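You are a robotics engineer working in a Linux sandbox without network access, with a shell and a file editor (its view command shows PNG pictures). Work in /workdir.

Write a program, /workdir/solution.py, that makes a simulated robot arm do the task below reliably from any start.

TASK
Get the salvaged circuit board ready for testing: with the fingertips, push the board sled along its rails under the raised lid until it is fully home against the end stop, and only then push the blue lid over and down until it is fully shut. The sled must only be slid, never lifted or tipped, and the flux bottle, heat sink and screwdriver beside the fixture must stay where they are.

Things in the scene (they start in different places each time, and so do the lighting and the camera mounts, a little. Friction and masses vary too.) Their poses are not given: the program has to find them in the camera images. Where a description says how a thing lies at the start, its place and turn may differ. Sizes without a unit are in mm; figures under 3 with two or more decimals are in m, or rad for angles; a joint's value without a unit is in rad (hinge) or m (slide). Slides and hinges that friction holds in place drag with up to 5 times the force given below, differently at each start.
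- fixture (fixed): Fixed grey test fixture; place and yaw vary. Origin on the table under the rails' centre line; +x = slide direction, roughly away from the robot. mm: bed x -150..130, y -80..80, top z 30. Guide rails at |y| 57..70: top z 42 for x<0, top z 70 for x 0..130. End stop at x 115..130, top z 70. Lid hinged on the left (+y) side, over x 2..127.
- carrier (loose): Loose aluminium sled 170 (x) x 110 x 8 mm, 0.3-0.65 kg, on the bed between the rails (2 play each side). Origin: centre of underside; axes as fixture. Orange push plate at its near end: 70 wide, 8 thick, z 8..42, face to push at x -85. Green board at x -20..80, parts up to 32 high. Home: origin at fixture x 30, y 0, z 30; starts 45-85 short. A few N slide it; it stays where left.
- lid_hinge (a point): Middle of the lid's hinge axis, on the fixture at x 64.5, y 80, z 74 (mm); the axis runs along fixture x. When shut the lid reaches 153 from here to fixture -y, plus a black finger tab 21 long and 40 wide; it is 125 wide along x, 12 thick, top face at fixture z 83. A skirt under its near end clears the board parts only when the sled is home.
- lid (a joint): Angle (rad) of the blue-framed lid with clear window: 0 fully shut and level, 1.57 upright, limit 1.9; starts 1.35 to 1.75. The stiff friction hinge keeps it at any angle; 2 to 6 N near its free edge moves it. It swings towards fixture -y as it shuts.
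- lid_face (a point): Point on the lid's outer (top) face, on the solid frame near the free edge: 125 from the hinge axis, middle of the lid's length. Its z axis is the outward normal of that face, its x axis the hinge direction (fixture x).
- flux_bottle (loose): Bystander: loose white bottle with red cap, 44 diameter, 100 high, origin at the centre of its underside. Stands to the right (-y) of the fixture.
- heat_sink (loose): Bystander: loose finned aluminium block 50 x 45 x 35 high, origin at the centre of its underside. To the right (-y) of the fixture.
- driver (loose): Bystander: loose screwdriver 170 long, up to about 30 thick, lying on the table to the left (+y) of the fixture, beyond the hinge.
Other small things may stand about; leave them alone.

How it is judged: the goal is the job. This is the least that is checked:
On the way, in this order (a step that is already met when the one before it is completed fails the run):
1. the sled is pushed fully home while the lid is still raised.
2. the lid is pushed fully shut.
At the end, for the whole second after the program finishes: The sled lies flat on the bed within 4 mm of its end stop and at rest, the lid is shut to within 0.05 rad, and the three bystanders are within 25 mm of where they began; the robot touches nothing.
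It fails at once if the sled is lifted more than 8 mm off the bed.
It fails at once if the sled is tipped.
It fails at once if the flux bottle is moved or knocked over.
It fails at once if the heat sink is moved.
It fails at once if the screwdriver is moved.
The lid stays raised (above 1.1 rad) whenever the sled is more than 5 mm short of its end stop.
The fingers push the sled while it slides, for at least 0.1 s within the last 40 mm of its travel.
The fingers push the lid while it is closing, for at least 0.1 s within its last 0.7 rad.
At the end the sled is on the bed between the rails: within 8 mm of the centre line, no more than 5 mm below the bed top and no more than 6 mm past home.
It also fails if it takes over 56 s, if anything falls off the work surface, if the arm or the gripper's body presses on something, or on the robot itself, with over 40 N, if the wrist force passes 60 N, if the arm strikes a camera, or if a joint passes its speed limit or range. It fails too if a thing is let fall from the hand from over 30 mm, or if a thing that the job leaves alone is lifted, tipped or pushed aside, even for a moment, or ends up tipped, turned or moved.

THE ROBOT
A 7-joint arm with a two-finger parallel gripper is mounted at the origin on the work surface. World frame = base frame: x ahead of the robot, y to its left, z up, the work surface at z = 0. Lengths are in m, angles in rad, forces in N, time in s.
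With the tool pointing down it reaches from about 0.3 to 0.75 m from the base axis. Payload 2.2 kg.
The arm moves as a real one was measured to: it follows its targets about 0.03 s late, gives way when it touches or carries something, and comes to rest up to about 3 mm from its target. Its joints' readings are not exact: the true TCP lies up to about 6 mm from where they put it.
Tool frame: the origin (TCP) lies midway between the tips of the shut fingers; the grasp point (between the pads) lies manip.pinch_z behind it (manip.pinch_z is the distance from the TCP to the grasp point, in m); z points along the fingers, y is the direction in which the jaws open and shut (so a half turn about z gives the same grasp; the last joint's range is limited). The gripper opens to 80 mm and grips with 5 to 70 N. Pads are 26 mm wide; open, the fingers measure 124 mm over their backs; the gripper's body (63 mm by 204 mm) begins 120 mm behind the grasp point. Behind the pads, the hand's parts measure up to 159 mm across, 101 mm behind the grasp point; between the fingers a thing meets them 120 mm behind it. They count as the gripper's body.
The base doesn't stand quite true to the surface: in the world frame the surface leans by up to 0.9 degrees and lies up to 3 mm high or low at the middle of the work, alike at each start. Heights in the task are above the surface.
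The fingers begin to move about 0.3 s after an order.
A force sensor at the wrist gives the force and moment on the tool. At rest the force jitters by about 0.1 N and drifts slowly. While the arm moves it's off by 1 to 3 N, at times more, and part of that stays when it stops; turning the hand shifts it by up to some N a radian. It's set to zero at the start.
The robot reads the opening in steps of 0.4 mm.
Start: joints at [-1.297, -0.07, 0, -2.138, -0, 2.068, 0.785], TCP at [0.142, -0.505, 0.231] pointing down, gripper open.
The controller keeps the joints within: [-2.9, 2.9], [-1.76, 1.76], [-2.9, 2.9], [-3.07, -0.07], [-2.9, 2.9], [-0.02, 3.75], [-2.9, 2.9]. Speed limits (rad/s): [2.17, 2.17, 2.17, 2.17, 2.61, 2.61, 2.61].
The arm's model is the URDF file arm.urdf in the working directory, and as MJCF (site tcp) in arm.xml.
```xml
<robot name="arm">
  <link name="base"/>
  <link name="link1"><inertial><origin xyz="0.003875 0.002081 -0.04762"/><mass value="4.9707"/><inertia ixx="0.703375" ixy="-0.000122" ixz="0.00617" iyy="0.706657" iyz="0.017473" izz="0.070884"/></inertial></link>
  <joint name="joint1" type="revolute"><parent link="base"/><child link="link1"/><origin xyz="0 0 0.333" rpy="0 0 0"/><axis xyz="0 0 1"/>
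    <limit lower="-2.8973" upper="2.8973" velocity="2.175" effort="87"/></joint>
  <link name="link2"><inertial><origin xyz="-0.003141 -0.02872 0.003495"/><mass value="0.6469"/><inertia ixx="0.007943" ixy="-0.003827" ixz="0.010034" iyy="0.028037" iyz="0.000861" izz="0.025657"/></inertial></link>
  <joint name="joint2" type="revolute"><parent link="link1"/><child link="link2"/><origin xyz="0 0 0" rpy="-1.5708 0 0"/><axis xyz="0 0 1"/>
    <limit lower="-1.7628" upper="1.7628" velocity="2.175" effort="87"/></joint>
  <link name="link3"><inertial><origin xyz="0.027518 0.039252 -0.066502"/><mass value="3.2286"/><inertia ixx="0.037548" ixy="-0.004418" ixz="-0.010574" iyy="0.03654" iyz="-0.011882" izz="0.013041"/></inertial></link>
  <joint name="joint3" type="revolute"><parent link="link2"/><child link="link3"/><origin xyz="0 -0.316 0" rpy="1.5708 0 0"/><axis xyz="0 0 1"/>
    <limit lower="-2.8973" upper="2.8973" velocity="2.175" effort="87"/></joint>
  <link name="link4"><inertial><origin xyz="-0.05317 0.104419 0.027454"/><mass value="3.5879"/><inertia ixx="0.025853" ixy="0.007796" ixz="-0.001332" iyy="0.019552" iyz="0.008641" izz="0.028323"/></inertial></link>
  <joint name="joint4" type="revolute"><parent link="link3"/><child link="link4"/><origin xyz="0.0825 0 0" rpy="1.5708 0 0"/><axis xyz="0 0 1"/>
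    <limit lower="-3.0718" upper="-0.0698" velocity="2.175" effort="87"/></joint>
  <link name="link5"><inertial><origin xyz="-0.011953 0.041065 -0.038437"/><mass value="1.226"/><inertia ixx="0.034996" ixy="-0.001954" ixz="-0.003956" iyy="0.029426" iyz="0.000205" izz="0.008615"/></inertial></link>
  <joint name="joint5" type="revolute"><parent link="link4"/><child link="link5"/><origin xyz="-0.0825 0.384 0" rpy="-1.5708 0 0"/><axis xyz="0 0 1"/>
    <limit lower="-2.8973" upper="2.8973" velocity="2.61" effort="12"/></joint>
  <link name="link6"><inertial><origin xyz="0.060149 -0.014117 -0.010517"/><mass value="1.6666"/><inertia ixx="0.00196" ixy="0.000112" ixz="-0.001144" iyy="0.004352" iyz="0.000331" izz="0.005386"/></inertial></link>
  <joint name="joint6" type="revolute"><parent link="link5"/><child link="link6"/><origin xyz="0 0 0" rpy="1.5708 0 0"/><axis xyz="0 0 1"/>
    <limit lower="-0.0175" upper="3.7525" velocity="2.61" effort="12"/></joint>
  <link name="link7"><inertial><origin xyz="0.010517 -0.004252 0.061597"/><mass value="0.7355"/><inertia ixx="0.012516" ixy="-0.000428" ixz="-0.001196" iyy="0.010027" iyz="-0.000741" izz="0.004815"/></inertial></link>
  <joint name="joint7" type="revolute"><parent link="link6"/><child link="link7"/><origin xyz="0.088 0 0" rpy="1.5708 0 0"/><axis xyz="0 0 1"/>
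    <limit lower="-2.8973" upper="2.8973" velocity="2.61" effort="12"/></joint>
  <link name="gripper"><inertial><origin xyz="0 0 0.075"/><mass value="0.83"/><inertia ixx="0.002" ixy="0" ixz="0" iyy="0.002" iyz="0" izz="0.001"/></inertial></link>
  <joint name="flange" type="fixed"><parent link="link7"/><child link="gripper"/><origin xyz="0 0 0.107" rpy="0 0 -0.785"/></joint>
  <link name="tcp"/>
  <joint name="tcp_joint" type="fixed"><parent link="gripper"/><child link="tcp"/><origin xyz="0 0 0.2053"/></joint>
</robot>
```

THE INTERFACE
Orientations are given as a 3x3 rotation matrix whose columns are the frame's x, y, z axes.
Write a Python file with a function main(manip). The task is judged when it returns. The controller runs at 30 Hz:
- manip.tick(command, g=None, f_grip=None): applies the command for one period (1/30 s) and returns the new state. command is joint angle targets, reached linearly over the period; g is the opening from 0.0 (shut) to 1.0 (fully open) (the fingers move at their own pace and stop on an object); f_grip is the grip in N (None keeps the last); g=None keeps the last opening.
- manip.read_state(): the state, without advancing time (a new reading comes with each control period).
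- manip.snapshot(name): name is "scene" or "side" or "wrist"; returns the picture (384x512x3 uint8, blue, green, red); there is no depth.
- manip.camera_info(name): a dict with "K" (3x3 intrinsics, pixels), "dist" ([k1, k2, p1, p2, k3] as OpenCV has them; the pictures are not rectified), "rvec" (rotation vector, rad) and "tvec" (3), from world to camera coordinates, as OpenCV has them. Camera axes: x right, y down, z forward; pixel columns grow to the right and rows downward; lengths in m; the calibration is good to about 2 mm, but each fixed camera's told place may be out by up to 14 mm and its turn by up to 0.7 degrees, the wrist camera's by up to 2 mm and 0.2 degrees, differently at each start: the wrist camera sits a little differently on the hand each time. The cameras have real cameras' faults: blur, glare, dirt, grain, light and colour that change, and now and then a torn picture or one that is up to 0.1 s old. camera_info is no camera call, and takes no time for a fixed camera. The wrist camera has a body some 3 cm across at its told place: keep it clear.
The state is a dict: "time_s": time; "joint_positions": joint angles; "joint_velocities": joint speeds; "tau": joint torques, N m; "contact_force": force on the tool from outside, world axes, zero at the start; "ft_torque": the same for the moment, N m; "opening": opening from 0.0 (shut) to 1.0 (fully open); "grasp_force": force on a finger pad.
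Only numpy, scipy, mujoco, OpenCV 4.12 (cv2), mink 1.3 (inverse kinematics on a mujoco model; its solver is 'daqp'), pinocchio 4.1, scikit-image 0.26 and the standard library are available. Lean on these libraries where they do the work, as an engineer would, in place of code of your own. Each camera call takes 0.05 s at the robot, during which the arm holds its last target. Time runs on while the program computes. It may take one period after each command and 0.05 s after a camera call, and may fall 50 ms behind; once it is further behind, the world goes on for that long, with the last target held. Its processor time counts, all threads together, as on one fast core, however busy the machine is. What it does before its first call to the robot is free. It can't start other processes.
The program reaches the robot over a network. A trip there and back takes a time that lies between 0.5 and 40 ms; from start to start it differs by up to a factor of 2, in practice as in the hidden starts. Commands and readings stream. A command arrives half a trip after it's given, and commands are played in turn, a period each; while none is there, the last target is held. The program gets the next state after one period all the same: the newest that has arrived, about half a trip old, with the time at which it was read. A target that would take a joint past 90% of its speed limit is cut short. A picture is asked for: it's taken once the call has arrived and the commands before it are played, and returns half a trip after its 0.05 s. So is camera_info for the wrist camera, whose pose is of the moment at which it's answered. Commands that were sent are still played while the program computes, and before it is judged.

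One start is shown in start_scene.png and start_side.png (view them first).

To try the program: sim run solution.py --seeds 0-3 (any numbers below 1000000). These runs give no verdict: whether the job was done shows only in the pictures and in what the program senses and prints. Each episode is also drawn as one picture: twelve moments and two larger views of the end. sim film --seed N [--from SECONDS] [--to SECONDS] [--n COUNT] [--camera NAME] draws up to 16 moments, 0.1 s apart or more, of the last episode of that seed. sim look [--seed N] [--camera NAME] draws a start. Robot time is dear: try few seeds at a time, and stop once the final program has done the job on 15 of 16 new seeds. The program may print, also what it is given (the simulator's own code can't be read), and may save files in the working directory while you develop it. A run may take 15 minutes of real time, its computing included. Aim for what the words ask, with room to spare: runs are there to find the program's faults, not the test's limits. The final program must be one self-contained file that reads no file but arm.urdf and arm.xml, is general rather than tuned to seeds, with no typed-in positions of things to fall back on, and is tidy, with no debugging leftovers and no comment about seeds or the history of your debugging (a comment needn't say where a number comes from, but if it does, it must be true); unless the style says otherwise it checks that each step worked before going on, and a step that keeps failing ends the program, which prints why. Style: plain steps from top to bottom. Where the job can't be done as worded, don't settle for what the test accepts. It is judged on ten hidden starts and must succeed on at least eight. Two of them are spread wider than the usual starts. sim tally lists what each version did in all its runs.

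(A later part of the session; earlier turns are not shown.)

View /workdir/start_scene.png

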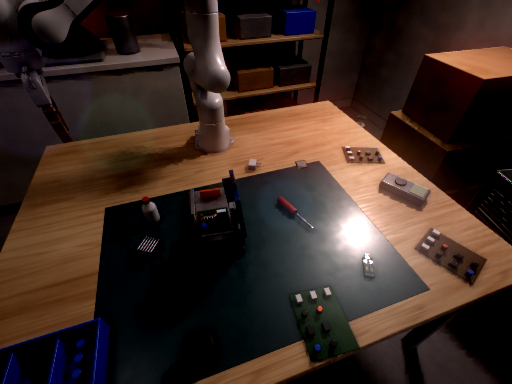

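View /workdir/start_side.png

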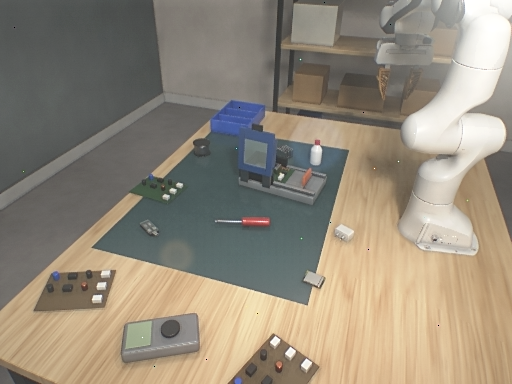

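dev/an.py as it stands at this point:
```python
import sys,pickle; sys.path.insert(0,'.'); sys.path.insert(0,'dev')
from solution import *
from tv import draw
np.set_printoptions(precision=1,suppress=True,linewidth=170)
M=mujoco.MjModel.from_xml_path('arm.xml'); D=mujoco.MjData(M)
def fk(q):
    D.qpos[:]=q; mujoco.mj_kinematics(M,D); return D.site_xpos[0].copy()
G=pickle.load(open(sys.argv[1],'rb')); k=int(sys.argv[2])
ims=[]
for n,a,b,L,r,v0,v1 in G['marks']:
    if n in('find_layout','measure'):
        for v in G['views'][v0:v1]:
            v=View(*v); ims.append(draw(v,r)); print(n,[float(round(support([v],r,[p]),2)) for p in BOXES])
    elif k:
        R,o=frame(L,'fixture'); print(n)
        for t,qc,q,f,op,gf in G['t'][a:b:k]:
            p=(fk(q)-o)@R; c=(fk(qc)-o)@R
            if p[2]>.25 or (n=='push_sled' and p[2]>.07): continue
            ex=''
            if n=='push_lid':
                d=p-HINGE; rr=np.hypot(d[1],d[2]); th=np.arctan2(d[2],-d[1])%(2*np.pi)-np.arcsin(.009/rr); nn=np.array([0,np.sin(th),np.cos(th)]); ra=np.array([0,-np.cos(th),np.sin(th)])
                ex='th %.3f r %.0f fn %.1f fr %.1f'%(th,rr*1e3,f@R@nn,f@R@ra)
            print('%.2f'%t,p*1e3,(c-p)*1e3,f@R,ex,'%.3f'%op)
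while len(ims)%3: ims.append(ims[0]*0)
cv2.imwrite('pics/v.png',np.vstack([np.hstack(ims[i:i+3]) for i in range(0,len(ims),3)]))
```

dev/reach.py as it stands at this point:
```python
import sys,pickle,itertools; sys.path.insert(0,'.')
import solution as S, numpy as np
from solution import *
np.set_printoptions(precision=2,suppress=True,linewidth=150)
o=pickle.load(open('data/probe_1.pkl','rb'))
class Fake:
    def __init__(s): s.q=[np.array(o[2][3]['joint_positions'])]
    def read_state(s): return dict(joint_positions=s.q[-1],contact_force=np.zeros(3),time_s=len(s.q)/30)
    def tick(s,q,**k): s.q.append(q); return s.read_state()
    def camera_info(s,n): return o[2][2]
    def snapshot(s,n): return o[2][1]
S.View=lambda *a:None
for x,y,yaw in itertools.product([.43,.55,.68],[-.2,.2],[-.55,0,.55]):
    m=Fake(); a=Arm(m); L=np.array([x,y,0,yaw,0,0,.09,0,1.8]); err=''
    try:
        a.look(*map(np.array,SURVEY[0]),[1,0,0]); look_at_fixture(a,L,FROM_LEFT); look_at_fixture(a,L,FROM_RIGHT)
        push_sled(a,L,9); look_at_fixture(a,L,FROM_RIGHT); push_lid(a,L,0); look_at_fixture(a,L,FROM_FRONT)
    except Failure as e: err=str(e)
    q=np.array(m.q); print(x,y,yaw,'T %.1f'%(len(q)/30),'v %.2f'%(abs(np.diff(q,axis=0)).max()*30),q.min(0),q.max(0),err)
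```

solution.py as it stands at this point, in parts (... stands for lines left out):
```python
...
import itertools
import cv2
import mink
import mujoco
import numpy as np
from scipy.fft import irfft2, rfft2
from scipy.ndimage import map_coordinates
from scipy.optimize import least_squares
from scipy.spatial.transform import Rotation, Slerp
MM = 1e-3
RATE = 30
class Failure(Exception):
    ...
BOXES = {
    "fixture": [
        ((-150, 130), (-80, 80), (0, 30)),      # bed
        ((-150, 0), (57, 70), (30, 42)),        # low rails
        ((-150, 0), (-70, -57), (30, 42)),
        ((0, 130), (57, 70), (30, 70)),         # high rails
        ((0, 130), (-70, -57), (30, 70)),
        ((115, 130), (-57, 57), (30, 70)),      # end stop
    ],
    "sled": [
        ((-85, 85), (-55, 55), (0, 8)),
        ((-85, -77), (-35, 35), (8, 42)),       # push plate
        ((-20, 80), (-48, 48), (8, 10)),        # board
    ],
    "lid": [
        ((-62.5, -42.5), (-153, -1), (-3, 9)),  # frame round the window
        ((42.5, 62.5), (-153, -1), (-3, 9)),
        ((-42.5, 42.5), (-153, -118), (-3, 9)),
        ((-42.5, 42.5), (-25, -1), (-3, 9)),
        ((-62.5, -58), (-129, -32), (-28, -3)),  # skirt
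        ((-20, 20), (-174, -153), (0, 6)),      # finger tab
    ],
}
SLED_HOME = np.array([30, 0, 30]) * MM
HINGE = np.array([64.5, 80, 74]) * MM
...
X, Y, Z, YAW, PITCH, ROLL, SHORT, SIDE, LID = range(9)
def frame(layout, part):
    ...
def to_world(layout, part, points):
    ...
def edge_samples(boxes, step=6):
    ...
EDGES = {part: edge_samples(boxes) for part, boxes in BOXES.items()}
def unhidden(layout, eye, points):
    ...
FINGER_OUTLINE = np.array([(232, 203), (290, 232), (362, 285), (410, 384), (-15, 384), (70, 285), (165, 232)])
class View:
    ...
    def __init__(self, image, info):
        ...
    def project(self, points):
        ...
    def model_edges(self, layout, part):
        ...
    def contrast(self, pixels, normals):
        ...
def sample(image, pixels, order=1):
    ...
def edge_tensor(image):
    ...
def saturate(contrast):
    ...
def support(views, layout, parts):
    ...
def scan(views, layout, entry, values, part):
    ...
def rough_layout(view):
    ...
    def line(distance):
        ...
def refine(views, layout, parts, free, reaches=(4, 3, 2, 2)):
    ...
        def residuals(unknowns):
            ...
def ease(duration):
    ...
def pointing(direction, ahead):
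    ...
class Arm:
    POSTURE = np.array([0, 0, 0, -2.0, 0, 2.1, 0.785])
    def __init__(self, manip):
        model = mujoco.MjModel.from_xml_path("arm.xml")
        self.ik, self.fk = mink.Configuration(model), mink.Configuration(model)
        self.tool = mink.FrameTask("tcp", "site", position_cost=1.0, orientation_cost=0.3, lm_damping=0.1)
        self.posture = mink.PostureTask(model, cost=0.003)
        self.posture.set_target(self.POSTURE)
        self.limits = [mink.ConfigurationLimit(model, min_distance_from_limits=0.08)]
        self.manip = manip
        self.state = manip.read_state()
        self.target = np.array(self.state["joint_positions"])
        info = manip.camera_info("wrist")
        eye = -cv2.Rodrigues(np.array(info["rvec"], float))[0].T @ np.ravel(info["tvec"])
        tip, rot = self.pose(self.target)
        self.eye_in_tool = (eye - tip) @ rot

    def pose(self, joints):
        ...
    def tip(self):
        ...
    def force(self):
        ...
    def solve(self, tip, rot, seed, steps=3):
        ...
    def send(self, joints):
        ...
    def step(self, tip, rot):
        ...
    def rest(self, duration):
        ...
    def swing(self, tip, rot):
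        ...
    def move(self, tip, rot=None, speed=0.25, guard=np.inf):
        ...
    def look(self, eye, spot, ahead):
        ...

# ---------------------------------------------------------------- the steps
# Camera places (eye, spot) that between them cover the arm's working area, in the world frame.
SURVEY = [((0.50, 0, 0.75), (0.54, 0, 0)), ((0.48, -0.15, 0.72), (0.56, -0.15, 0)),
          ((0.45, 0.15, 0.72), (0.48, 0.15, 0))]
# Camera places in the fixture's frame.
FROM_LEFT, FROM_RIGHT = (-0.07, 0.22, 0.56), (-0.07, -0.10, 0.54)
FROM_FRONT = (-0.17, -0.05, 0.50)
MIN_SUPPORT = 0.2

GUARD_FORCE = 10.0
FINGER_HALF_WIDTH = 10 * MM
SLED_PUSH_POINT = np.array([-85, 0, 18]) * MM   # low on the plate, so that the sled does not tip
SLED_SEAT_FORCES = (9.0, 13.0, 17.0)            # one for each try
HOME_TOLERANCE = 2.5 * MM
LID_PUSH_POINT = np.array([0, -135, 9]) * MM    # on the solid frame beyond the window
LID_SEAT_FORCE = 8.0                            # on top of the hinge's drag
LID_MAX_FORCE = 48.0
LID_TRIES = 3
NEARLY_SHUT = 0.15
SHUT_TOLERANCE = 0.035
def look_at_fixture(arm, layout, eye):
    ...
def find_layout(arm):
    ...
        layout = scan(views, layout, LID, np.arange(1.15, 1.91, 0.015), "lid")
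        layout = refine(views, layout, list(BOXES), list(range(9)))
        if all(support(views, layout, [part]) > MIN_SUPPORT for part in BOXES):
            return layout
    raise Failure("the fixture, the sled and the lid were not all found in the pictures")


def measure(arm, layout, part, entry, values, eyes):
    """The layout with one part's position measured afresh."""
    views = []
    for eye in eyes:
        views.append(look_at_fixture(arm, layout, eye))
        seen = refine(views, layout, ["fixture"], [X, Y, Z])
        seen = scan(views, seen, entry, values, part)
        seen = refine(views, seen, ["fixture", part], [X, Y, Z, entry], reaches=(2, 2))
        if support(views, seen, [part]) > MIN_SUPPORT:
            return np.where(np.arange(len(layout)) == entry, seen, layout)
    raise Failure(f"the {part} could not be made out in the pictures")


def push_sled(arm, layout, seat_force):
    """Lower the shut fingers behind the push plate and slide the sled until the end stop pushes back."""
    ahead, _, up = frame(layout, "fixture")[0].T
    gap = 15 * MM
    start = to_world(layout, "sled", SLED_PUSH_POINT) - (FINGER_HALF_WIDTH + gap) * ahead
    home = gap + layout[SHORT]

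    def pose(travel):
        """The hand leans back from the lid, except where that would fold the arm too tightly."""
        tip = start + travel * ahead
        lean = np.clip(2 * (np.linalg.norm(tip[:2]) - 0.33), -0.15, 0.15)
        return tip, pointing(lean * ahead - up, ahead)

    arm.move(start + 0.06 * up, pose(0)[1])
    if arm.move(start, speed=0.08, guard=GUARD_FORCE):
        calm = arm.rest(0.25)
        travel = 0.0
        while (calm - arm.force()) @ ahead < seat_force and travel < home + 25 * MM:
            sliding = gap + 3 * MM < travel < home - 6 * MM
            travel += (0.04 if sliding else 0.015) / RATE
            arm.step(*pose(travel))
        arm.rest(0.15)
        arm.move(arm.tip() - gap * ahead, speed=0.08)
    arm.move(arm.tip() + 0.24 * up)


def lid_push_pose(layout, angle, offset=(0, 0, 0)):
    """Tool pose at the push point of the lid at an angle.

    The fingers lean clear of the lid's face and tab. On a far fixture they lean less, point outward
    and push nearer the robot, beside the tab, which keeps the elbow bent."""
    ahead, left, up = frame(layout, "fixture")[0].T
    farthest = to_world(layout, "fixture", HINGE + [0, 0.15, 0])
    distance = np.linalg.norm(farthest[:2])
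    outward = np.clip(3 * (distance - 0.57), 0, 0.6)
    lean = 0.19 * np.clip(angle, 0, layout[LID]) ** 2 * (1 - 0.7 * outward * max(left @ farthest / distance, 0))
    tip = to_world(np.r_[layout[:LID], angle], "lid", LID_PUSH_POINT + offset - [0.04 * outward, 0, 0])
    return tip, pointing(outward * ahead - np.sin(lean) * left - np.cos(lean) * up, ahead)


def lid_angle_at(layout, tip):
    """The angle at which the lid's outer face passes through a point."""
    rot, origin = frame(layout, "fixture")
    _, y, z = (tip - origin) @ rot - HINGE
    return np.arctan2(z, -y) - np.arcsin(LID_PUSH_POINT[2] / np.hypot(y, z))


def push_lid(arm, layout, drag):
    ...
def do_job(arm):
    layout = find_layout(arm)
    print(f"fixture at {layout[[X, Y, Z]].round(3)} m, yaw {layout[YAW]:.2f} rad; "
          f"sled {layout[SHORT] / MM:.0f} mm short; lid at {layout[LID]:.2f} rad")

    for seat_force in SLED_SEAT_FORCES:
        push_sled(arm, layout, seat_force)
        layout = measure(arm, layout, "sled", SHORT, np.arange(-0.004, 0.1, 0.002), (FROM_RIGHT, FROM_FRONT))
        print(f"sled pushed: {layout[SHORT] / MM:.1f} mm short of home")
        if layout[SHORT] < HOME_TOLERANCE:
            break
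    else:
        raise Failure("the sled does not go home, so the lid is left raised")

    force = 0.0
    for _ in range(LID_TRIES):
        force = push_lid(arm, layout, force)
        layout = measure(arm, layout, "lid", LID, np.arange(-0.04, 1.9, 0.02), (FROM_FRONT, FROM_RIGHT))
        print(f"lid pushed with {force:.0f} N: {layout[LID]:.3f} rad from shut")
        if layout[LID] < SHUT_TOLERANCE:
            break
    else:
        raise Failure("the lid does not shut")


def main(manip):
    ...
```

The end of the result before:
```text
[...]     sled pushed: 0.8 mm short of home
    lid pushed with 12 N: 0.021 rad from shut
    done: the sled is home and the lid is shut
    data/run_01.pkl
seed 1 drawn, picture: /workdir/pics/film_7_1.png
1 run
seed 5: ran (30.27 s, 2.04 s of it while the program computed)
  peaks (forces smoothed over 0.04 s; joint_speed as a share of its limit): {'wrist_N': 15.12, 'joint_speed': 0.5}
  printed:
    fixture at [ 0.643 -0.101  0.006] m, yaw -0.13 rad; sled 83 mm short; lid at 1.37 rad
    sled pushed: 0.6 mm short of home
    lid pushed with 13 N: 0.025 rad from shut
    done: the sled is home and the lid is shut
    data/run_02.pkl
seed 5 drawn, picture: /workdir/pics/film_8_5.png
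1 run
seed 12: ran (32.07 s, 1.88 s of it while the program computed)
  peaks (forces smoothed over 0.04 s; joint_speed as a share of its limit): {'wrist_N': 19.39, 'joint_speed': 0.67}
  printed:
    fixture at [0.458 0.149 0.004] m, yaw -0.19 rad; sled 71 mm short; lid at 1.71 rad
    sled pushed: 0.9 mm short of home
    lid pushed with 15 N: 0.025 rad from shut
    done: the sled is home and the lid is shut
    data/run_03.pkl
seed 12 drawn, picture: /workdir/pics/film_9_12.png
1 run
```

```bash
cd /workdir; python dev/an.py data/run_03.pkl 2 | tail -42; for i in 1 2; do python dev/an.py data/run_0$i.pkl 0; cp pics/v.png pics/v$i.png; done
sed 's/\[.43,.55,.68\],\[-.2,.2\],\[-.55,0,.55\]/[.55],[.2],[0]/' dev/reach.py > dev/r2.py; echo "i=abs(np.diff(q,axis=0)).max(1).argmax(); print(i/30); print(q[i-8:i+6])" >> dev/r2.py; python dev/r2.py
```

View /workdir/pics/v2.png

View /workdir/pics/film_9_12.png

```text
25.89 [ 53.6 -51.8  96.7] [-1.2 -2.3 -4.3] [-1.1  2.3  5.2] th 0.103 r 134 fn 5.4 fr -1.8 0.005
25.96 [ 53.6 -52.   95.1] [-1.2 -2.2 -3.9] [-0.9  2.1  5.3] th 0.091 r 134 fn 5.5 fr -1.7 0.005
26.02 [ 53.6 -52.2  94.3] [-1.2 -2.2 -4.2] [-0.8  2.1  5.6] th 0.085 r 134 fn 5.8 fr -1.7 0.005
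26.09 [ 53.5 -52.3  93.6] [-1.1 -2.2 -4.7] [-0.7  2.3  5.8] th 0.080 r 134 fn 6.0 fr -1.9 0.005
26.16 [ 53.5 -52.4  92.6] [-1.1 -2.2 -4.9] [-0.3  2.   6.3] th 0.072 r 134 fn 6.4 fr -1.5 0.005
26.23 [ 53.5 -52.6  91.3] [-1.1 -2.2 -4.8] [-0.7  1.6  5.8] th 0.063 r 134 fn 5.9 fr -1.3 0.005
26.29 [ 53.6 -52.7  90. ] [-1.2 -2.1 -4.6] [-0.5  2.   5.9] th 0.052 r 134 fn 6.0 fr -1.7 0.005
26.36 [ 53.6 -52.9  88.7] [-1.2 -2.1 -4.5] [-1.1  1.8  5.8] th 0.043 r 134 fn 5.8 fr -1.5 0.005
26.43 [ 53.6 -53.   87.6] [-1.2 -2.  -4.5] [-0.8  1.9  5.5] th 0.034 r 134 fn 5.6 fr -1.7 0.005
26.49 [ 53.6 -53.1  86.5] [-1.2 -2.  -4.6] [-0.9  1.8  5.8] th 0.026 r 134 fn 5.9 fr -1.7 0.005
26.56 [ 53.6 -53.2  85.4] [-1.2 -2.  -4.7] [-0.5  1.6  5.8] th 0.018 r 134 fn 5.8 fr -1.5 0.005
26.62 [ 53.7 -53.1  84.4] [-1.3 -2.1 -4.9] [-2.6  1.2 10. ] th 0.011 r 134 fn 10.0 fr -1.1 0.005
26.69 [ 53.8 -53.2  84.3] [-1.4 -2.1 -5.9] [-3.7  1.4 11.6] th 0.009 r 134 fn 11.6 fr -1.2 0.005
26.76 [ 53.8 -53.2  84.2] [-1.4 -2.1 -7. ] [-3.9  1.2 12.4] th 0.009 r 134 fn 12.4 fr -1.1 0.005
26.82 [ 53.9 -53.2  83.8] [-1.5 -2.1 -7.8] [-5.8  1.  15.7] th 0.006 r 134 fn 15.7 fr -0.9 0.005
26.89 [ 53.9 -53.2  83.6] [-1.5 -2.1 -7.6] [-7.1  0.6 18.2] th 0.005 r 134 fn 18.2 fr -0.5 0.005
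26.96 [ 53.9 -53.1  83.6] [-1.5 -2.2 -7.6] [-7.1  0.6 18.4] th 0.005 r 133 fn 18.4 fr -0.5 0.005
27.02 [ 53.9 -53.2  83.6] [-1.5 -2.1 -6.8] [-7.2  0.6 18.4] th 0.005 r 133 fn 18.4 fr -0.6 0.005
27.09 [ 53.9 -53.1  83.7] [-1.5 -2.1 -4.8] [-6.9  0.8 17.6] th 0.005 r 133 fn 17.6 fr -0.7 0.005
27.16 [ 54.1 -53.   84.2] [-1.7 -2.2 -2.3] [-5.3  0.5 12.6] th 0.009 r 133 fn 12.7 fr -0.4 0.005
27.23 [ 53.8 -53.   85. ] [-1.4 -2.2  0.8] [-2.   1.2  6. ] th 0.015 r 133 fn 6.0 fr -1.1 0.005
27.29 [ 53.6 -53.3  86.4] [-1.1 -1.8  3.8] [0.1 0.5 0.5] th 0.025 r 134 fn 0.5 fr -0.4 0.005
27.36 [ 53.1 -54.5  88.7] [-0.7 -0.5  6.2] [ 0.1 -0.1 -1.1] th 0.042 r 135 fn -1.1 fr 0.1 0.005
27.43 [ 53.4 -55.1  93.4] [-1.   0.1  6.2] [ 0.  -0.5  0. ] th 0.076 r 136 fn -0.0 fr 0.5 0.005
27.49 [ 53.5 -54.8  99.2] [-1.1 -0.1  4.7] [-0.2 -0.2  0.4] th 0.119 r 137 fn 0.4 fr 0.2 0.005
27.56 [ 52.9 -54.5 104.4] [-0.5 -0.4  3.4] [-0.3 -0.3  0.3] th 0.157 r 138 fn 0.3 fr 0.3 0.005
27.62 [ 52.4 -54.3 108.3] [-0.  -0.5  2.5] [-0.4  0.1  0.2] th 0.185 r 139 fn 0.2 fr -0.0 0.005
27.69 [ 52.4 -54.4 111.1] [ 0.  -0.4  1.8] [-0.4 -0.1  0.5] th 0.205 r 139 fn 0.4 fr 0.2 0.005
27.76 [ 52.5 -54.6 112.9] [-0.1 -0.3  0.8] [-0.4 -0.1  0.4] th 0.217 r 140 fn 0.4 fr 0.2 0.005
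27.82 [ 52.5 -54.6 113.6] [-0.8 -0.3  2.3] [-0.1  0.   0.4] th 0.222 r 140 fn 0.4 fr 0.1 0.005
27.89 [ 52.3 -54.5 114.4] [-2.5 -0.8  7.6] [-0.4 -0.4 -1.2] th 0.228 r 140 fn -1.2 fr 0.1 0.005
27.96 [ 51.7 -54.4 118.7] [-5.  -1.5 12.7] [ 0.2 -0.4 -1.3] th 0.257 r 142 fn -1.4 fr 0.1 0.005
28.02 [ 50.1 -54.9 128.4] [-7.2 -1.8 14.9] [ 0.4 -0.2 -1.7] th 0.322 r 145 fn -1.6 fr -0.4 0.005
28.09 [ 46.6 -55.8 142.5] [-8.1 -1.7 14.8] [ 0.3  0.4 -1. ] th 0.408 r 152 fn -0.8 fr -0.7 0.005
28.16 [ 41.4 -56.9 158.5] [-7.8 -1.5 14.1] [ 0.2  0.3 -0.2] th 0.497 r 161 fn -0.1 fr -0.4 0.005
28.23 [ 35.9 -58.5 174.8] [-7.4 -0.9 13.7] [ 0.3 -0.  -0.1] th 0.576 r 171 fn -0.1 fr -0.0 0.005
28.29 [ 30.3 -60.1 190.5] [-6.8 -0.4 13.9] [ 0.3 -0.6  0.6] th 0.644 r 182 fn 0.2 fr 0.8 0.005
28.36 [ 24.8 -61.1 205.8] [-6.2 -0.2 13.9] [-0.2 -0.5  0.1] th 0.704 r 193 fn -0.2 fr 0.5 0.005
28.43 [ 19.7 -61.8 221. ] [-5.6 -0.4 12.6] [0.1 0.2 1.3] th 0.760 r 204 fn 1.1 fr 0.8 0.005
28.49 [ 15.  -62.4 235.5] [-4.7 -0.5 10.2] [-0.5  0.   0.7] th 0.806 r 215 fn 0.5 fr 0.5 0.005
28.56 [ 10.9 -63.3 247.8] [-3.6 -0.2  7.1] [-0.3 -0.7  1.5] th 0.841 r 225 fn 0.5 fr 1.6 0.005
measure [0.57, 0.38, 0.36]
find_layout [0.53, 0.68, 0.41]
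find_layout [0.48, 0.63, 0.34]
find_layout [0.58, 0.7, 0.37]
measure [0.62, 0.58, 0.36]
measure [0.53, 0.46, 0.52]
find_layout [0.61, 0.67, 0.28]
find_layout [0.53, 0.64, 0.45]
find_layout [0.57, 0.68, 0.42]
measure [0.59, 0.58, 0.42]
measure [0.58, 0.44, 0.46]
0.55 0.2 0 T 31.2 v 10.61 [-1.3  -0.8  -0.66 -2.76 -0.83  1.28  0.78] [ 0.92  0.38  0.36 -1.46  0.26  3.26  1.85] 
29.1
[[ 0.86  0.3  -0.57 -2.48  0.05  3.2   1.08]
 [ 0.86  0.3  -0.57 -2.48  0.04  3.2   1.09]
 [ 0.87  0.29 -0.58 -2.48  0.03  3.2   1.1 ]
 [ 0.88  0.28 -0.6  -2.48  0.01  3.19  1.12]
 [ 0.89  0.27 -0.62 -2.49 -0.02  3.18  1.14]
 [ 0.91  0.26 -0.64 -2.49 -0.08  3.17  1.18]
 [ 0.92  0.24 -0.66 -2.5  -0.15  3.16  1.24]
 [ 0.9   0.21 -0.66 -2.5  -0.29  3.15  1.35]
 [ 0.76  0.17 -0.56 -2.49 -0.54  3.11  1.54]
 [ 0.4   0.13 -0.23 -2.47 -0.75  3.06  1.71]
 [ 0.29  0.11 -0.11 -2.47 -0.76  3.04  1.71]
 [ 0.23  0.08 -0.05 -2.48 -0.74  3.02  1.68]
 [ 0.19  0.05  0.   -2.5  -0.71  3.    1.65]
 [ 0.14  0.03  0.05 -2.51 -0.67  2.99  1.62]]
```

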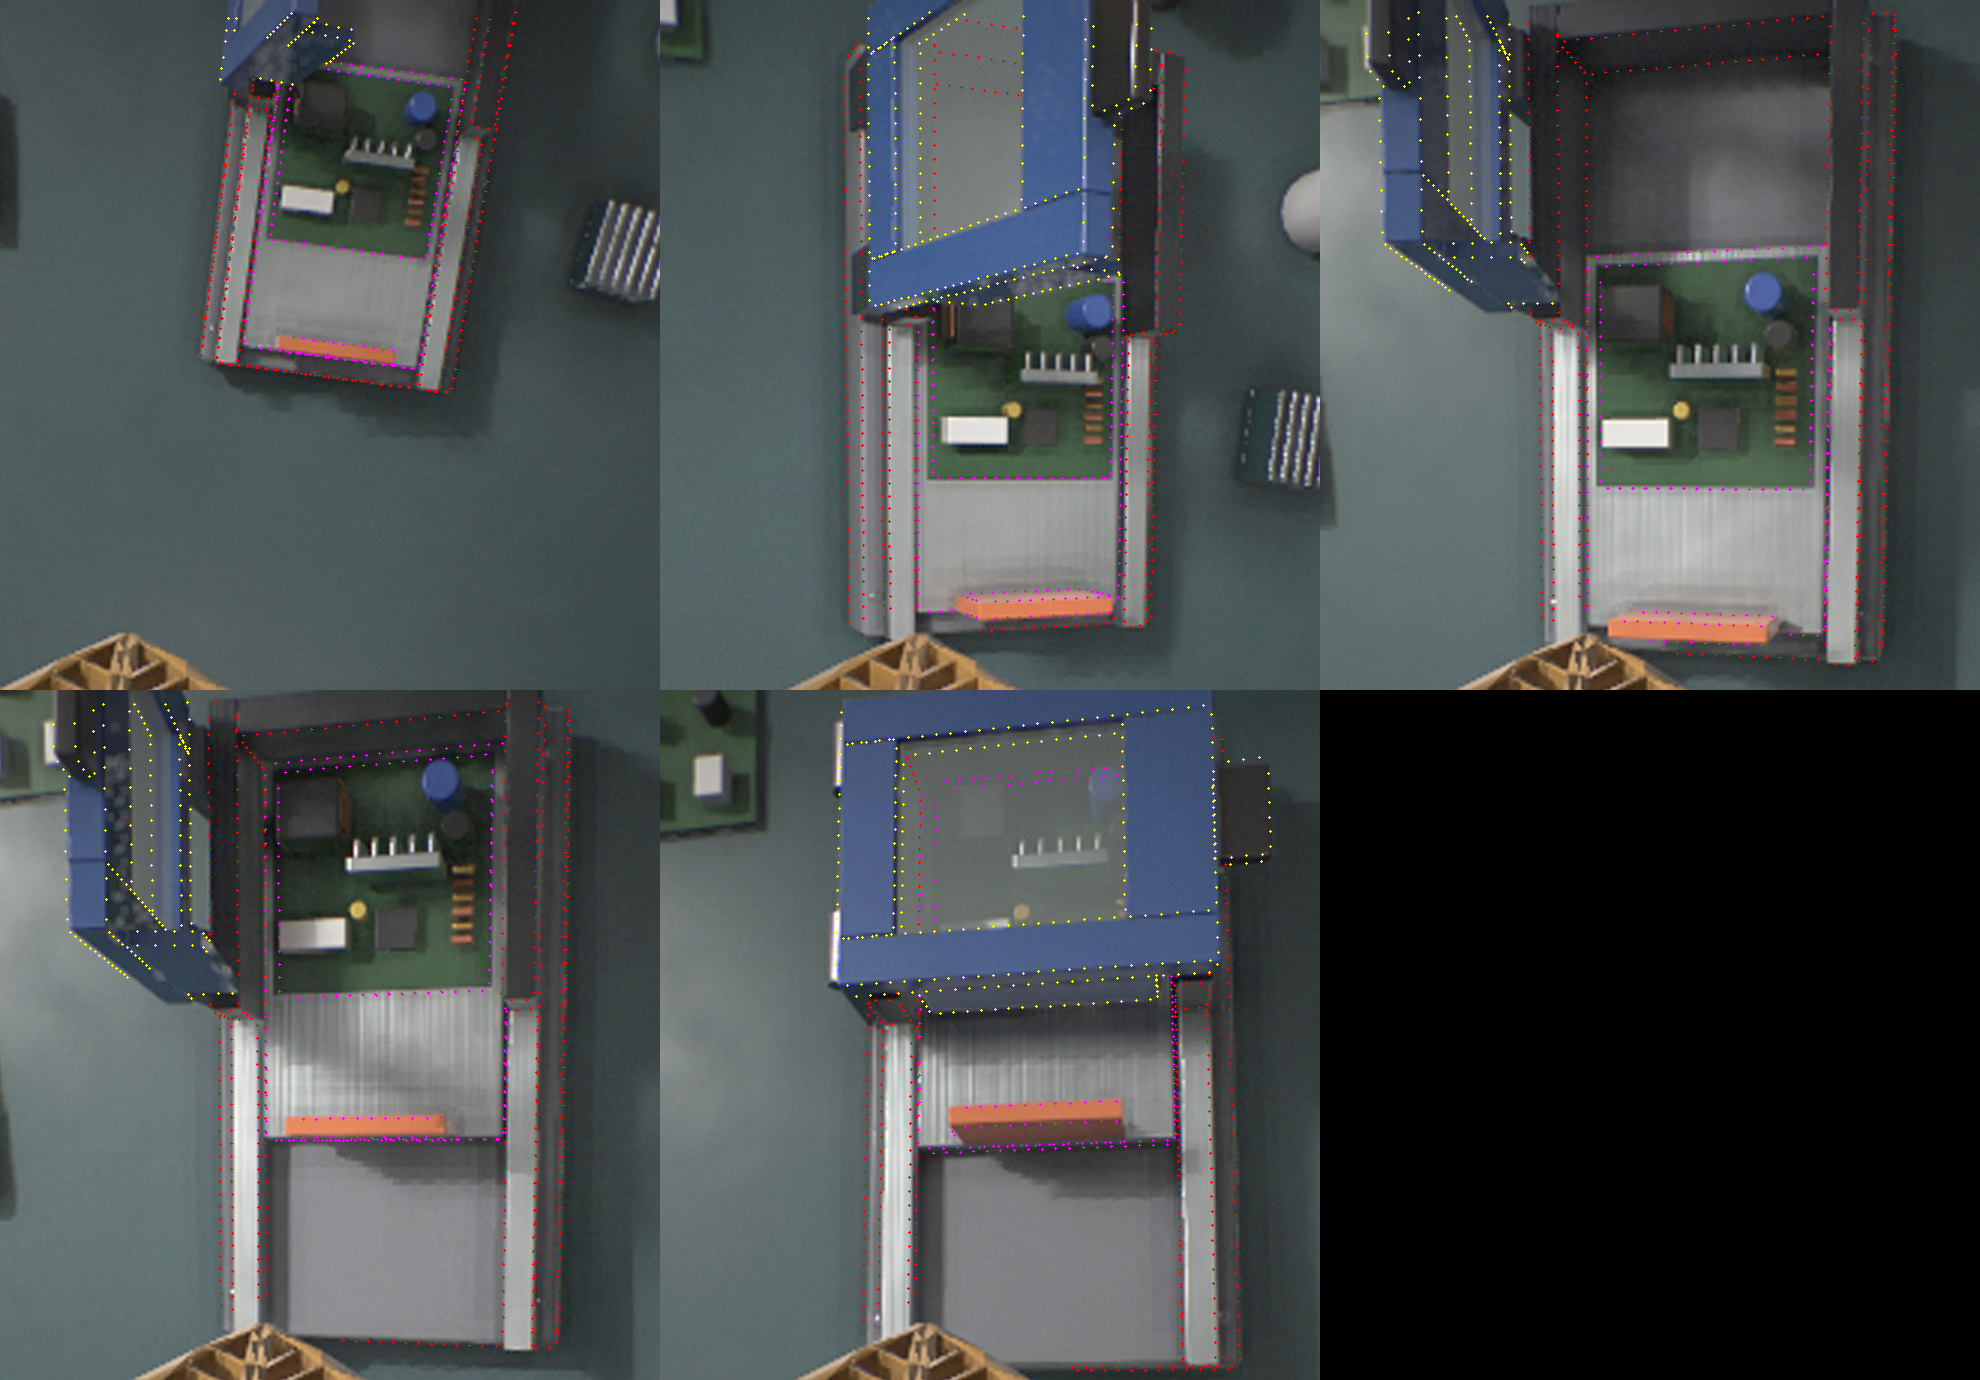

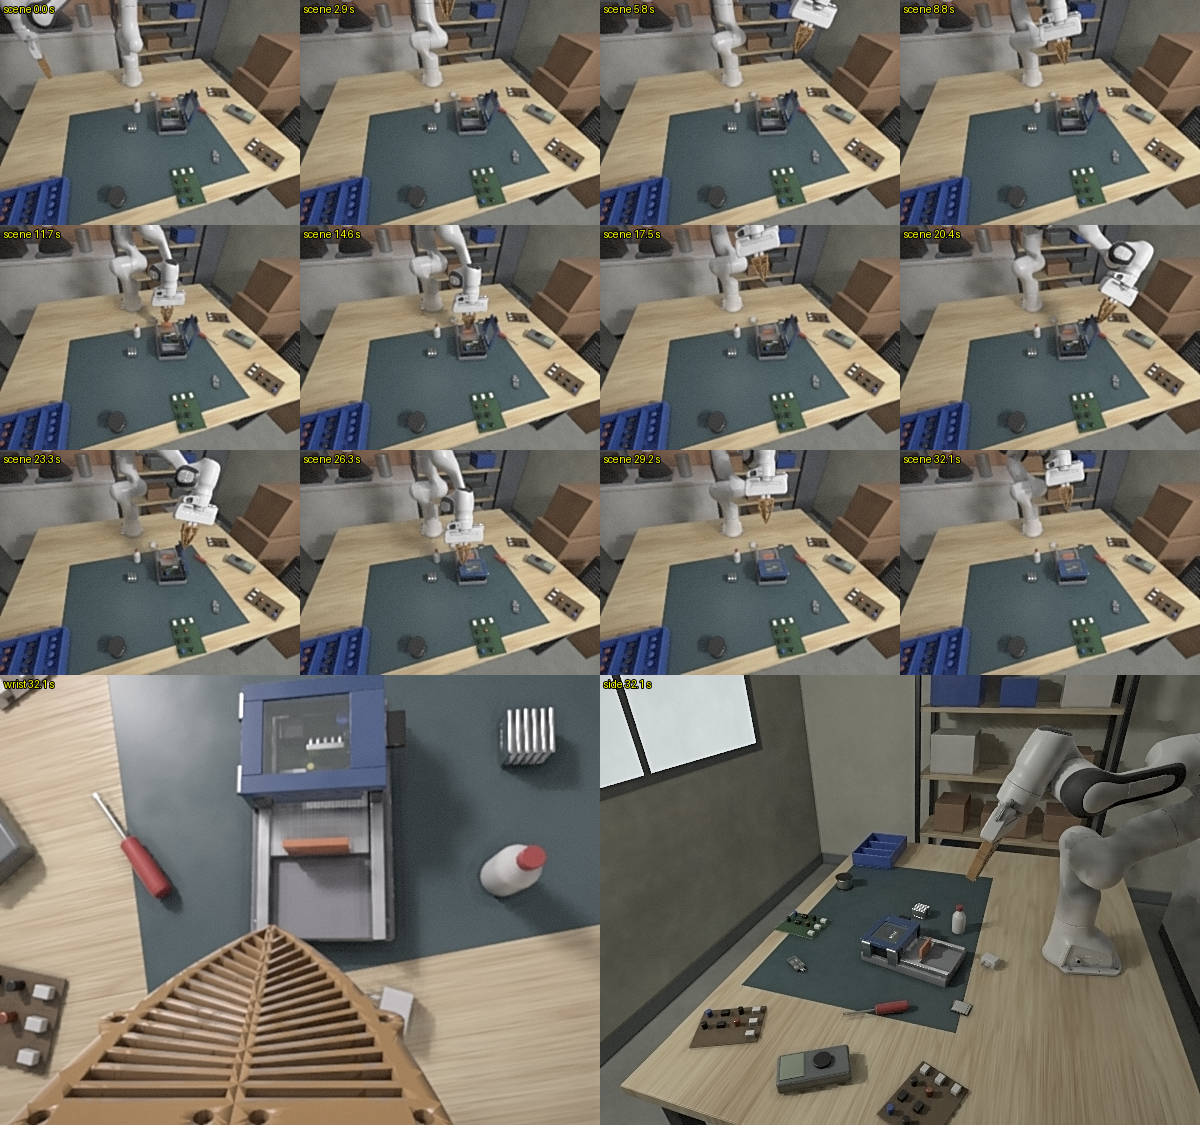

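```bash
cd /workdir; python - <<'E'
v=open('solution.py').read()
def rep(a,b):
    global v
    assert v.count(a)==1,a
    v=v.replace(a,b)
rep("cost=0.003)","cost=0.01, gain=0.01)")
rep("FROM_FRONT = (-0.17, -0.05, 0.50)","FROM_FRONT, FROM_FAR_RIGHT = (-0.15, 0.0, 0.52), (-0.05, -0.28, 0.46)")
a=v.index("def measure"); b=v.index("def push_sled")
v=v[:a]+'''def measure(arm, layout, part, entry, values, eyes):
    """The layout with one part's position measured afresh, relative to the fixture."""
    for _ in range(2):
        views = [look_at_fixture(arm, layout, eye) for eye in eyes]
        seen = refine(views, layout, ["fixture"], [X, Y, Z], reaches=(3, 2))
        seen = scan(views, seen, entry, values, part)
        seen = refine(views, seen, ["fixture", part], [X, Y, Z, entry], reaches=(2, 2))
        if support(views, seen, [part]) > MIN_SUPPORT:
            return np.where(np.arange(len(layout)) == entry, seen, layout)
    raise Failure(f"the {part} could not be made out in the pictures")


'''+v[b:]
rep("(FROM_RIGHT, FROM_FRONT)","[FROM_RIGHT]")
rep("(FROM_FRONT, FROM_RIGHT)","[FROM_FAR_RIGHT, FROM_FRONT]")
open('solution.py','w').write(v)
E
sed -i 's/look_at_fixture(a,L,FROM_FRONT)/look_at_fixture(a,L,FROM_FAR_RIGHT); look_at_fixture(a,L,FROM_FRONT)/' dev/reach.py; python dev/reach.py
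```

```text
0.43 -0.2 -0.55 T 32.7 v 1.23 [-1.3  -1.12 -0.7  -2.97 -0.57  1.28  0.24] [ 0.12  0.28  0.23 -1.47  0.31  2.85  1.59] 
0.43 -0.2 0 T 34.1 v 1.24 [-1.3  -1.08 -0.62 -2.94 -0.68  1.28 -0.35] [ 0.05  0.31  0.34 -1.47  0.5   2.82  1.34] 
0.43 -0.2 0.55 T 36.2 v 1.25 [-1.3  -1.35 -0.71 -2.83 -0.69  0.89 -0.78] [ 0.01  0.83  0.37 -0.64  0.31  2.68  0.86] 
0.43 0.2 -0.55 T 35.6 v 1.96 [-1.3  -1.63  0.   -2.99 -1.02  1.1   0.78] [ 0.69  0.6   0.89 -0.98  0.9   2.78  2.62] 
0.43 0.2 0 T 33.5 v 1.70 [-1.3  -1.03 -0.25 -2.94 -0.71  1.28  0.41] [ 0.65  0.41  0.74 -1.47  0.48  2.94  1.85] 
0.43 0.2 0.55 T 33.3 v 1.39 [-1.3  -1.15 -0.2  -2.97 -0.66  1.28 -0.1 ] [ 0.61  0.29  0.73 -1.47  0.47  2.85  1.52] 
0.55 -0.2 -0.55 T 33.2 v 1.18 [-1.3  -0.67 -0.58 -2.8  -0.77  1.28  0.27] [ 0.19  0.35  0.15 -1.47  0.52  3.17  1.72] 
0.55 -0.2 0 T 33.9 v 1.33 [-1.3  -0.68 -0.43 -2.76 -0.76  1.25 -0.17] [ 0.13  0.49  0.16 -1.3   0.63  2.81  1.33] 
0.55 -0.2 0.55 T 36.3 v 1.48 [-1.3  -0.91 -0.55 -2.58 -0.84  0.86 -0.72] [ 0.01  1.12  0.37 -0.17  0.34  2.61  0.97] 
0.55 0.2 -0.55 T 35.9 v 1.62 [-1.3  -0.95 -0.13 -2.85 -1.22  0.88  0.78] [ 0.76  0.96  0.59 -0.26  0.62  2.72  2.77] 
0.55 0.2 0 T 33.9 v 3.52 [-1.3  -0.65 -1.11 -2.76 -0.87  1.28  0.35] [ 1.32  0.4   0.52 -1.45  0.61  3.26  1.87] 
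0.55 0.2 0.55 T 33.4 v 1.47 [-1.3  -0.7  -0.08 -2.8  -0.84  1.28 -0.04] [ 0.53  0.44  0.53 -1.47  0.53  2.84  1.48] 
0.68 -0.2 -0.55 T 33.6 v 1.13 [-1.3  -0.26 -0.43 -2.39 -0.63  1.28  0.34] [ 0.3   0.67  0.02 -0.93  0.69  3.15  1.6 ] 
0.68 -0.2 0 T 34.4 v 1.67 [-1.3  -0.29 -0.27 -2.38 -1.04  1.22  0.14] [ 0.17  0.86  0.28 -0.67  0.38  2.94  1.49] 
0.68 -0.2 0.55 T 34.2 v 1.84 [-1.3  -0.47 -0.39 -2.29 -0.9   1.28 -0.49] [ 0.04  0.9   0.1  -0.78  0.44  2.56  0.93] 
0.68 0.2 -0.55 T 19.4 v 6.68 [-1.3  -0.24 -0.1  -2.14 -0.66  1.    0.78] [ 0.62  1.05  0.38 -0.2   0.06  2.51  2.08] the arm cannot reach [0.74 0.29 0.28]
0.68 0.2 0 T 33.8 v 1.37 [-1.3  -0.26 -0.38 -2.38 -0.77  1.28  0.37] [ 0.72  0.7   0.27 -0.84  0.68  3.14  1.65] 
0.68 0.2 0.55 T 34.7 v 1.80 [-1.3  -0.28  0.   -2.39 -1.12  1.14  0.24] [ 0.5   0.97  0.44 -0.47  0.33  2.98  1.55]
```

```bash
cd /workdir; python - <<'E'
v=open('solution.py').read()
def rep(a,b):
    global v
    assert v.count(a)==1,a
    v=v.replace(a,b)
rep("(-0.05, -0.28, 0.46)","(-0.08, -0.22, 0.46)")
a=v.index('''    farthest = to_world'''); b=v.index("def lid_angle_at")
v=v[:a]+'''    wrist = to_world(layout, "fixture", HINGE + [0, 0.15, 0])
    far = farness(wrist)
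    lean = 0.19 * np.clip(angle, 0, layout[LID]) ** 2
    lean *= 1 - 0.4 * far * max(left @ wrist / np.linalg.norm(wrist), 0)
    tip = to_world(np.r_[layout[:LID], angle], "lid", LID_PUSH_POINT + offset - [25 * MM * far, 0, 0])
    outward = 0.6 * farness(tip + 0.3 * lean * left)
    return tip, pointing(outward * ahead - np.sin(lean) * left - np.cos(lean) * up, ahead)


'''+v[b:]
rep("def lid_push_pose",'''def farness(point):
    """0 within easy reach, rising to 1 at the edge of the arm's reach."""
    return np.clip((np.linalg.norm(point[:2]) - 0.57) / 0.2, 0, 1)


def lid_push_pose''')
open('solution.py','w').write(v)
E
python dev/reach.py; cat solution.py dev/hook.py > dev/dbg.py; for s in 6 14 17; do sim run dev/dbg.py --seeds $s; done;  python dev/an.py data/run_04.pkl 0
```

View /workdir/pics/v.png

```text
0.43 -0.2 -0.55 T 32.5 v 1.13 [-1.3  -1.12 -0.56 -2.97 -0.68  1.28  0.41] [ 0.09  0.26  0.31 -1.47  0.21  2.85  1.67] 
0.43 -0.2 0 T 33.4 v 1.24 [-1.3  -1.08 -0.68 -2.94 -0.68  1.28 -0.26] [ 0.05  0.31  0.34 -1.47  0.37  2.82  1.34] 
0.43 -0.2 0.55 T 34.8 v 1.25 [-1.3  -1.35 -0.71 -2.83 -0.69  1.22 -0.78] [ 0.01  0.42  0.37 -1.36  0.4   2.68  0.86] 
0.43 0.2 -0.55 T 35.5 v 2.15 [-1.3  -1.62  0.   -2.99 -0.83  1.1   0.78] [ 0.69  0.55  0.89 -0.98  0.9   2.68  2.32] 
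0.43 0.2 0 T 33.3 v 1.90 [-1.3  -1.03 -0.14 -2.94 -0.83  1.28  0.59] [ 0.62  0.32  0.86 -1.47  0.46  2.82  1.93] 
0.43 0.2 0.55 T 33.0 v 1.38 [-1.3  -1.15 -0.2  -2.97 -0.71  1.28 -0.04] [ 0.56  0.29  0.81 -1.47  0.44  2.85  1.56] 
0.55 -0.2 -0.55 T 32.4 v 1.31 [-1.3  -0.67 -0.47 -2.8  -0.84  1.28  0.44] [ 0.17  0.39  0.18 -1.47  0.41  2.84  1.77] 
0.55 -0.2 0 T 33.3 v 1.35 [-1.3  -0.68 -0.5  -2.76 -0.78  1.28 -0.18] [ 0.12  0.44  0.17 -1.47  0.54  2.81  1.34] 
0.55 -0.2 0.55 T 35.9 v 1.48 [-1.3  -0.91 -0.55 -2.58 -0.84  0.97 -0.72] [ 0.01  0.92  0.29 -0.5   0.46  2.61  0.97] 
0.55 0.2 -0.55 T 35.1 v 1.65 [-1.3  -0.88 -0.14 -2.83 -0.77  0.88  0.78] [ 0.76  0.96  0.59 -0.26  0.55  2.61  2.3 ] 
0.55 0.2 0 T 33.0 v 1.74 [-1.3  -0.65 -0.11 -2.76 -0.92  1.28  0.49] [ 0.62  0.38  0.55 -1.45  0.56  2.81  1.91] 
0.55 0.2 0.55 T 32.8 v 1.51 [-1.3  -0.7  -0.11 -2.8  -0.88  1.28 -0.04] [ 0.51  0.43  0.56 -1.47  0.52  2.84  1.5 ] 
0.68 -0.2 -0.55 T 33.1 v 1.14 [-1.3  -0.26 -0.36 -2.39 -0.64  1.28  0.46] [ 0.3   0.67  0.02 -0.93  0.59  3.01  1.6 ] 
0.68 -0.2 0 T 33.5 v 1.62 [-1.3  -0.29 -0.31 -2.38 -0.99  1.28 -0.02] [ 0.17  0.67  0.41 -1.33  0.63  3.02  1.45] 
0.68 -0.2 0.55 T 34.9 v 1.76 [-1.3  -0.47 -0.47 -2.29 -0.82  1.28 -0.52] [ 0.1   0.8   0.44 -0.78  0.63  2.65  0.89] 
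0.68 0.2 -0.55 T 19.4 v 7.73 [-1.3  -0.24 -0.1  -2.14 -0.66  1.    0.78] [ 0.62  1.05  0.38 -0.2   0.06  2.51  2.08] the arm cannot reach [0.74 0.29 0.28]
0.68 0.2 0 T 33.5 v 1.38 [-1.3  -0.26 -0.18 -2.38 -0.78  1.28  0.46] [ 0.72  0.7   0.27 -0.84  0.62  3.    1.66] 
0.68 0.2 0.55 T 33.3 v 1.76 [-1.3  -0.28  0.   -2.39 -1.08  1.28  0.05] [ 0.5   0.68  0.53 -1.38  0.52  3.03  1.51] 
seed 6: ran (32.92 s, 2.61 s of it while the program computed)
  peaks (forces smoothed over 0.04 s; joint_speed as a share of its limit): {'wrist_N': 15.69, 'joint_speed': 0.48}
  printed:
    fixture at [ 0.598 -0.103  0.007] m, yaw -0.07 rad; sled 45 mm short; lid at 1.63 rad
    sled pushed: -0.4 mm short of home
    lid pushed with 14 N: 0.016 rad from shut
    done: the sled is home and the lid is shut
    data/run_04.pkl
seed 6 drawn, picture: /workdir/pics/film_10_6.png
1 run
seed 14: ran (33.57 s, 1.99 s of it while the program computed)
  peaks (forces smoothed over 0.04 s; joint_speed as a share of its limit): {'wrist_N': 16.1, 'joint_speed': 0.47}
  printed:
    fixture at [ 0.634 -0.17   0.007] m, yaw 0.22 rad; sled 60 mm short; lid at 1.54 rad
    sled pushed: 0.8 mm short of home
    lid pushed with 13 N: 0.013 rad from shut
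    done: the sled is home and the lid is shut
    data/run_05.pkl
seed 14 drawn, picture: /workdir/pics/film_11_14.png
1 run
seed 17: ran (33.56 s, 2.49 s of it while the program computed)
  peaks (forces smoothed over 0.04 s; joint_speed as a share of its limit): {'wrist_N': 13.27, 'joint_speed': 0.46}
  printed:
    fixture at [ 0.523 -0.125  0.007] m, yaw -0.08 rad; sled 76 mm short; lid at 1.65 rad
    sled pushed: -0.1 mm short of home
    lid pushed with 12 N: 0.010 rad from shut
    done: the sled is home and the lid is shut
    data/run_06.pkl
seed 17 drawn, picture: /workdir/pics/film_12_17.png
1 run
find_layout [0.53, 0.58, 0.28]
find_layout [0.44, 0.47, 0.3]
find_layout [0.49, 0.6, 0.35]
measure [0.5, 0.57, 0.34]
measure [0.45, 0.39, 0.34]
measure [0.57, 0.38, 0.36]
```

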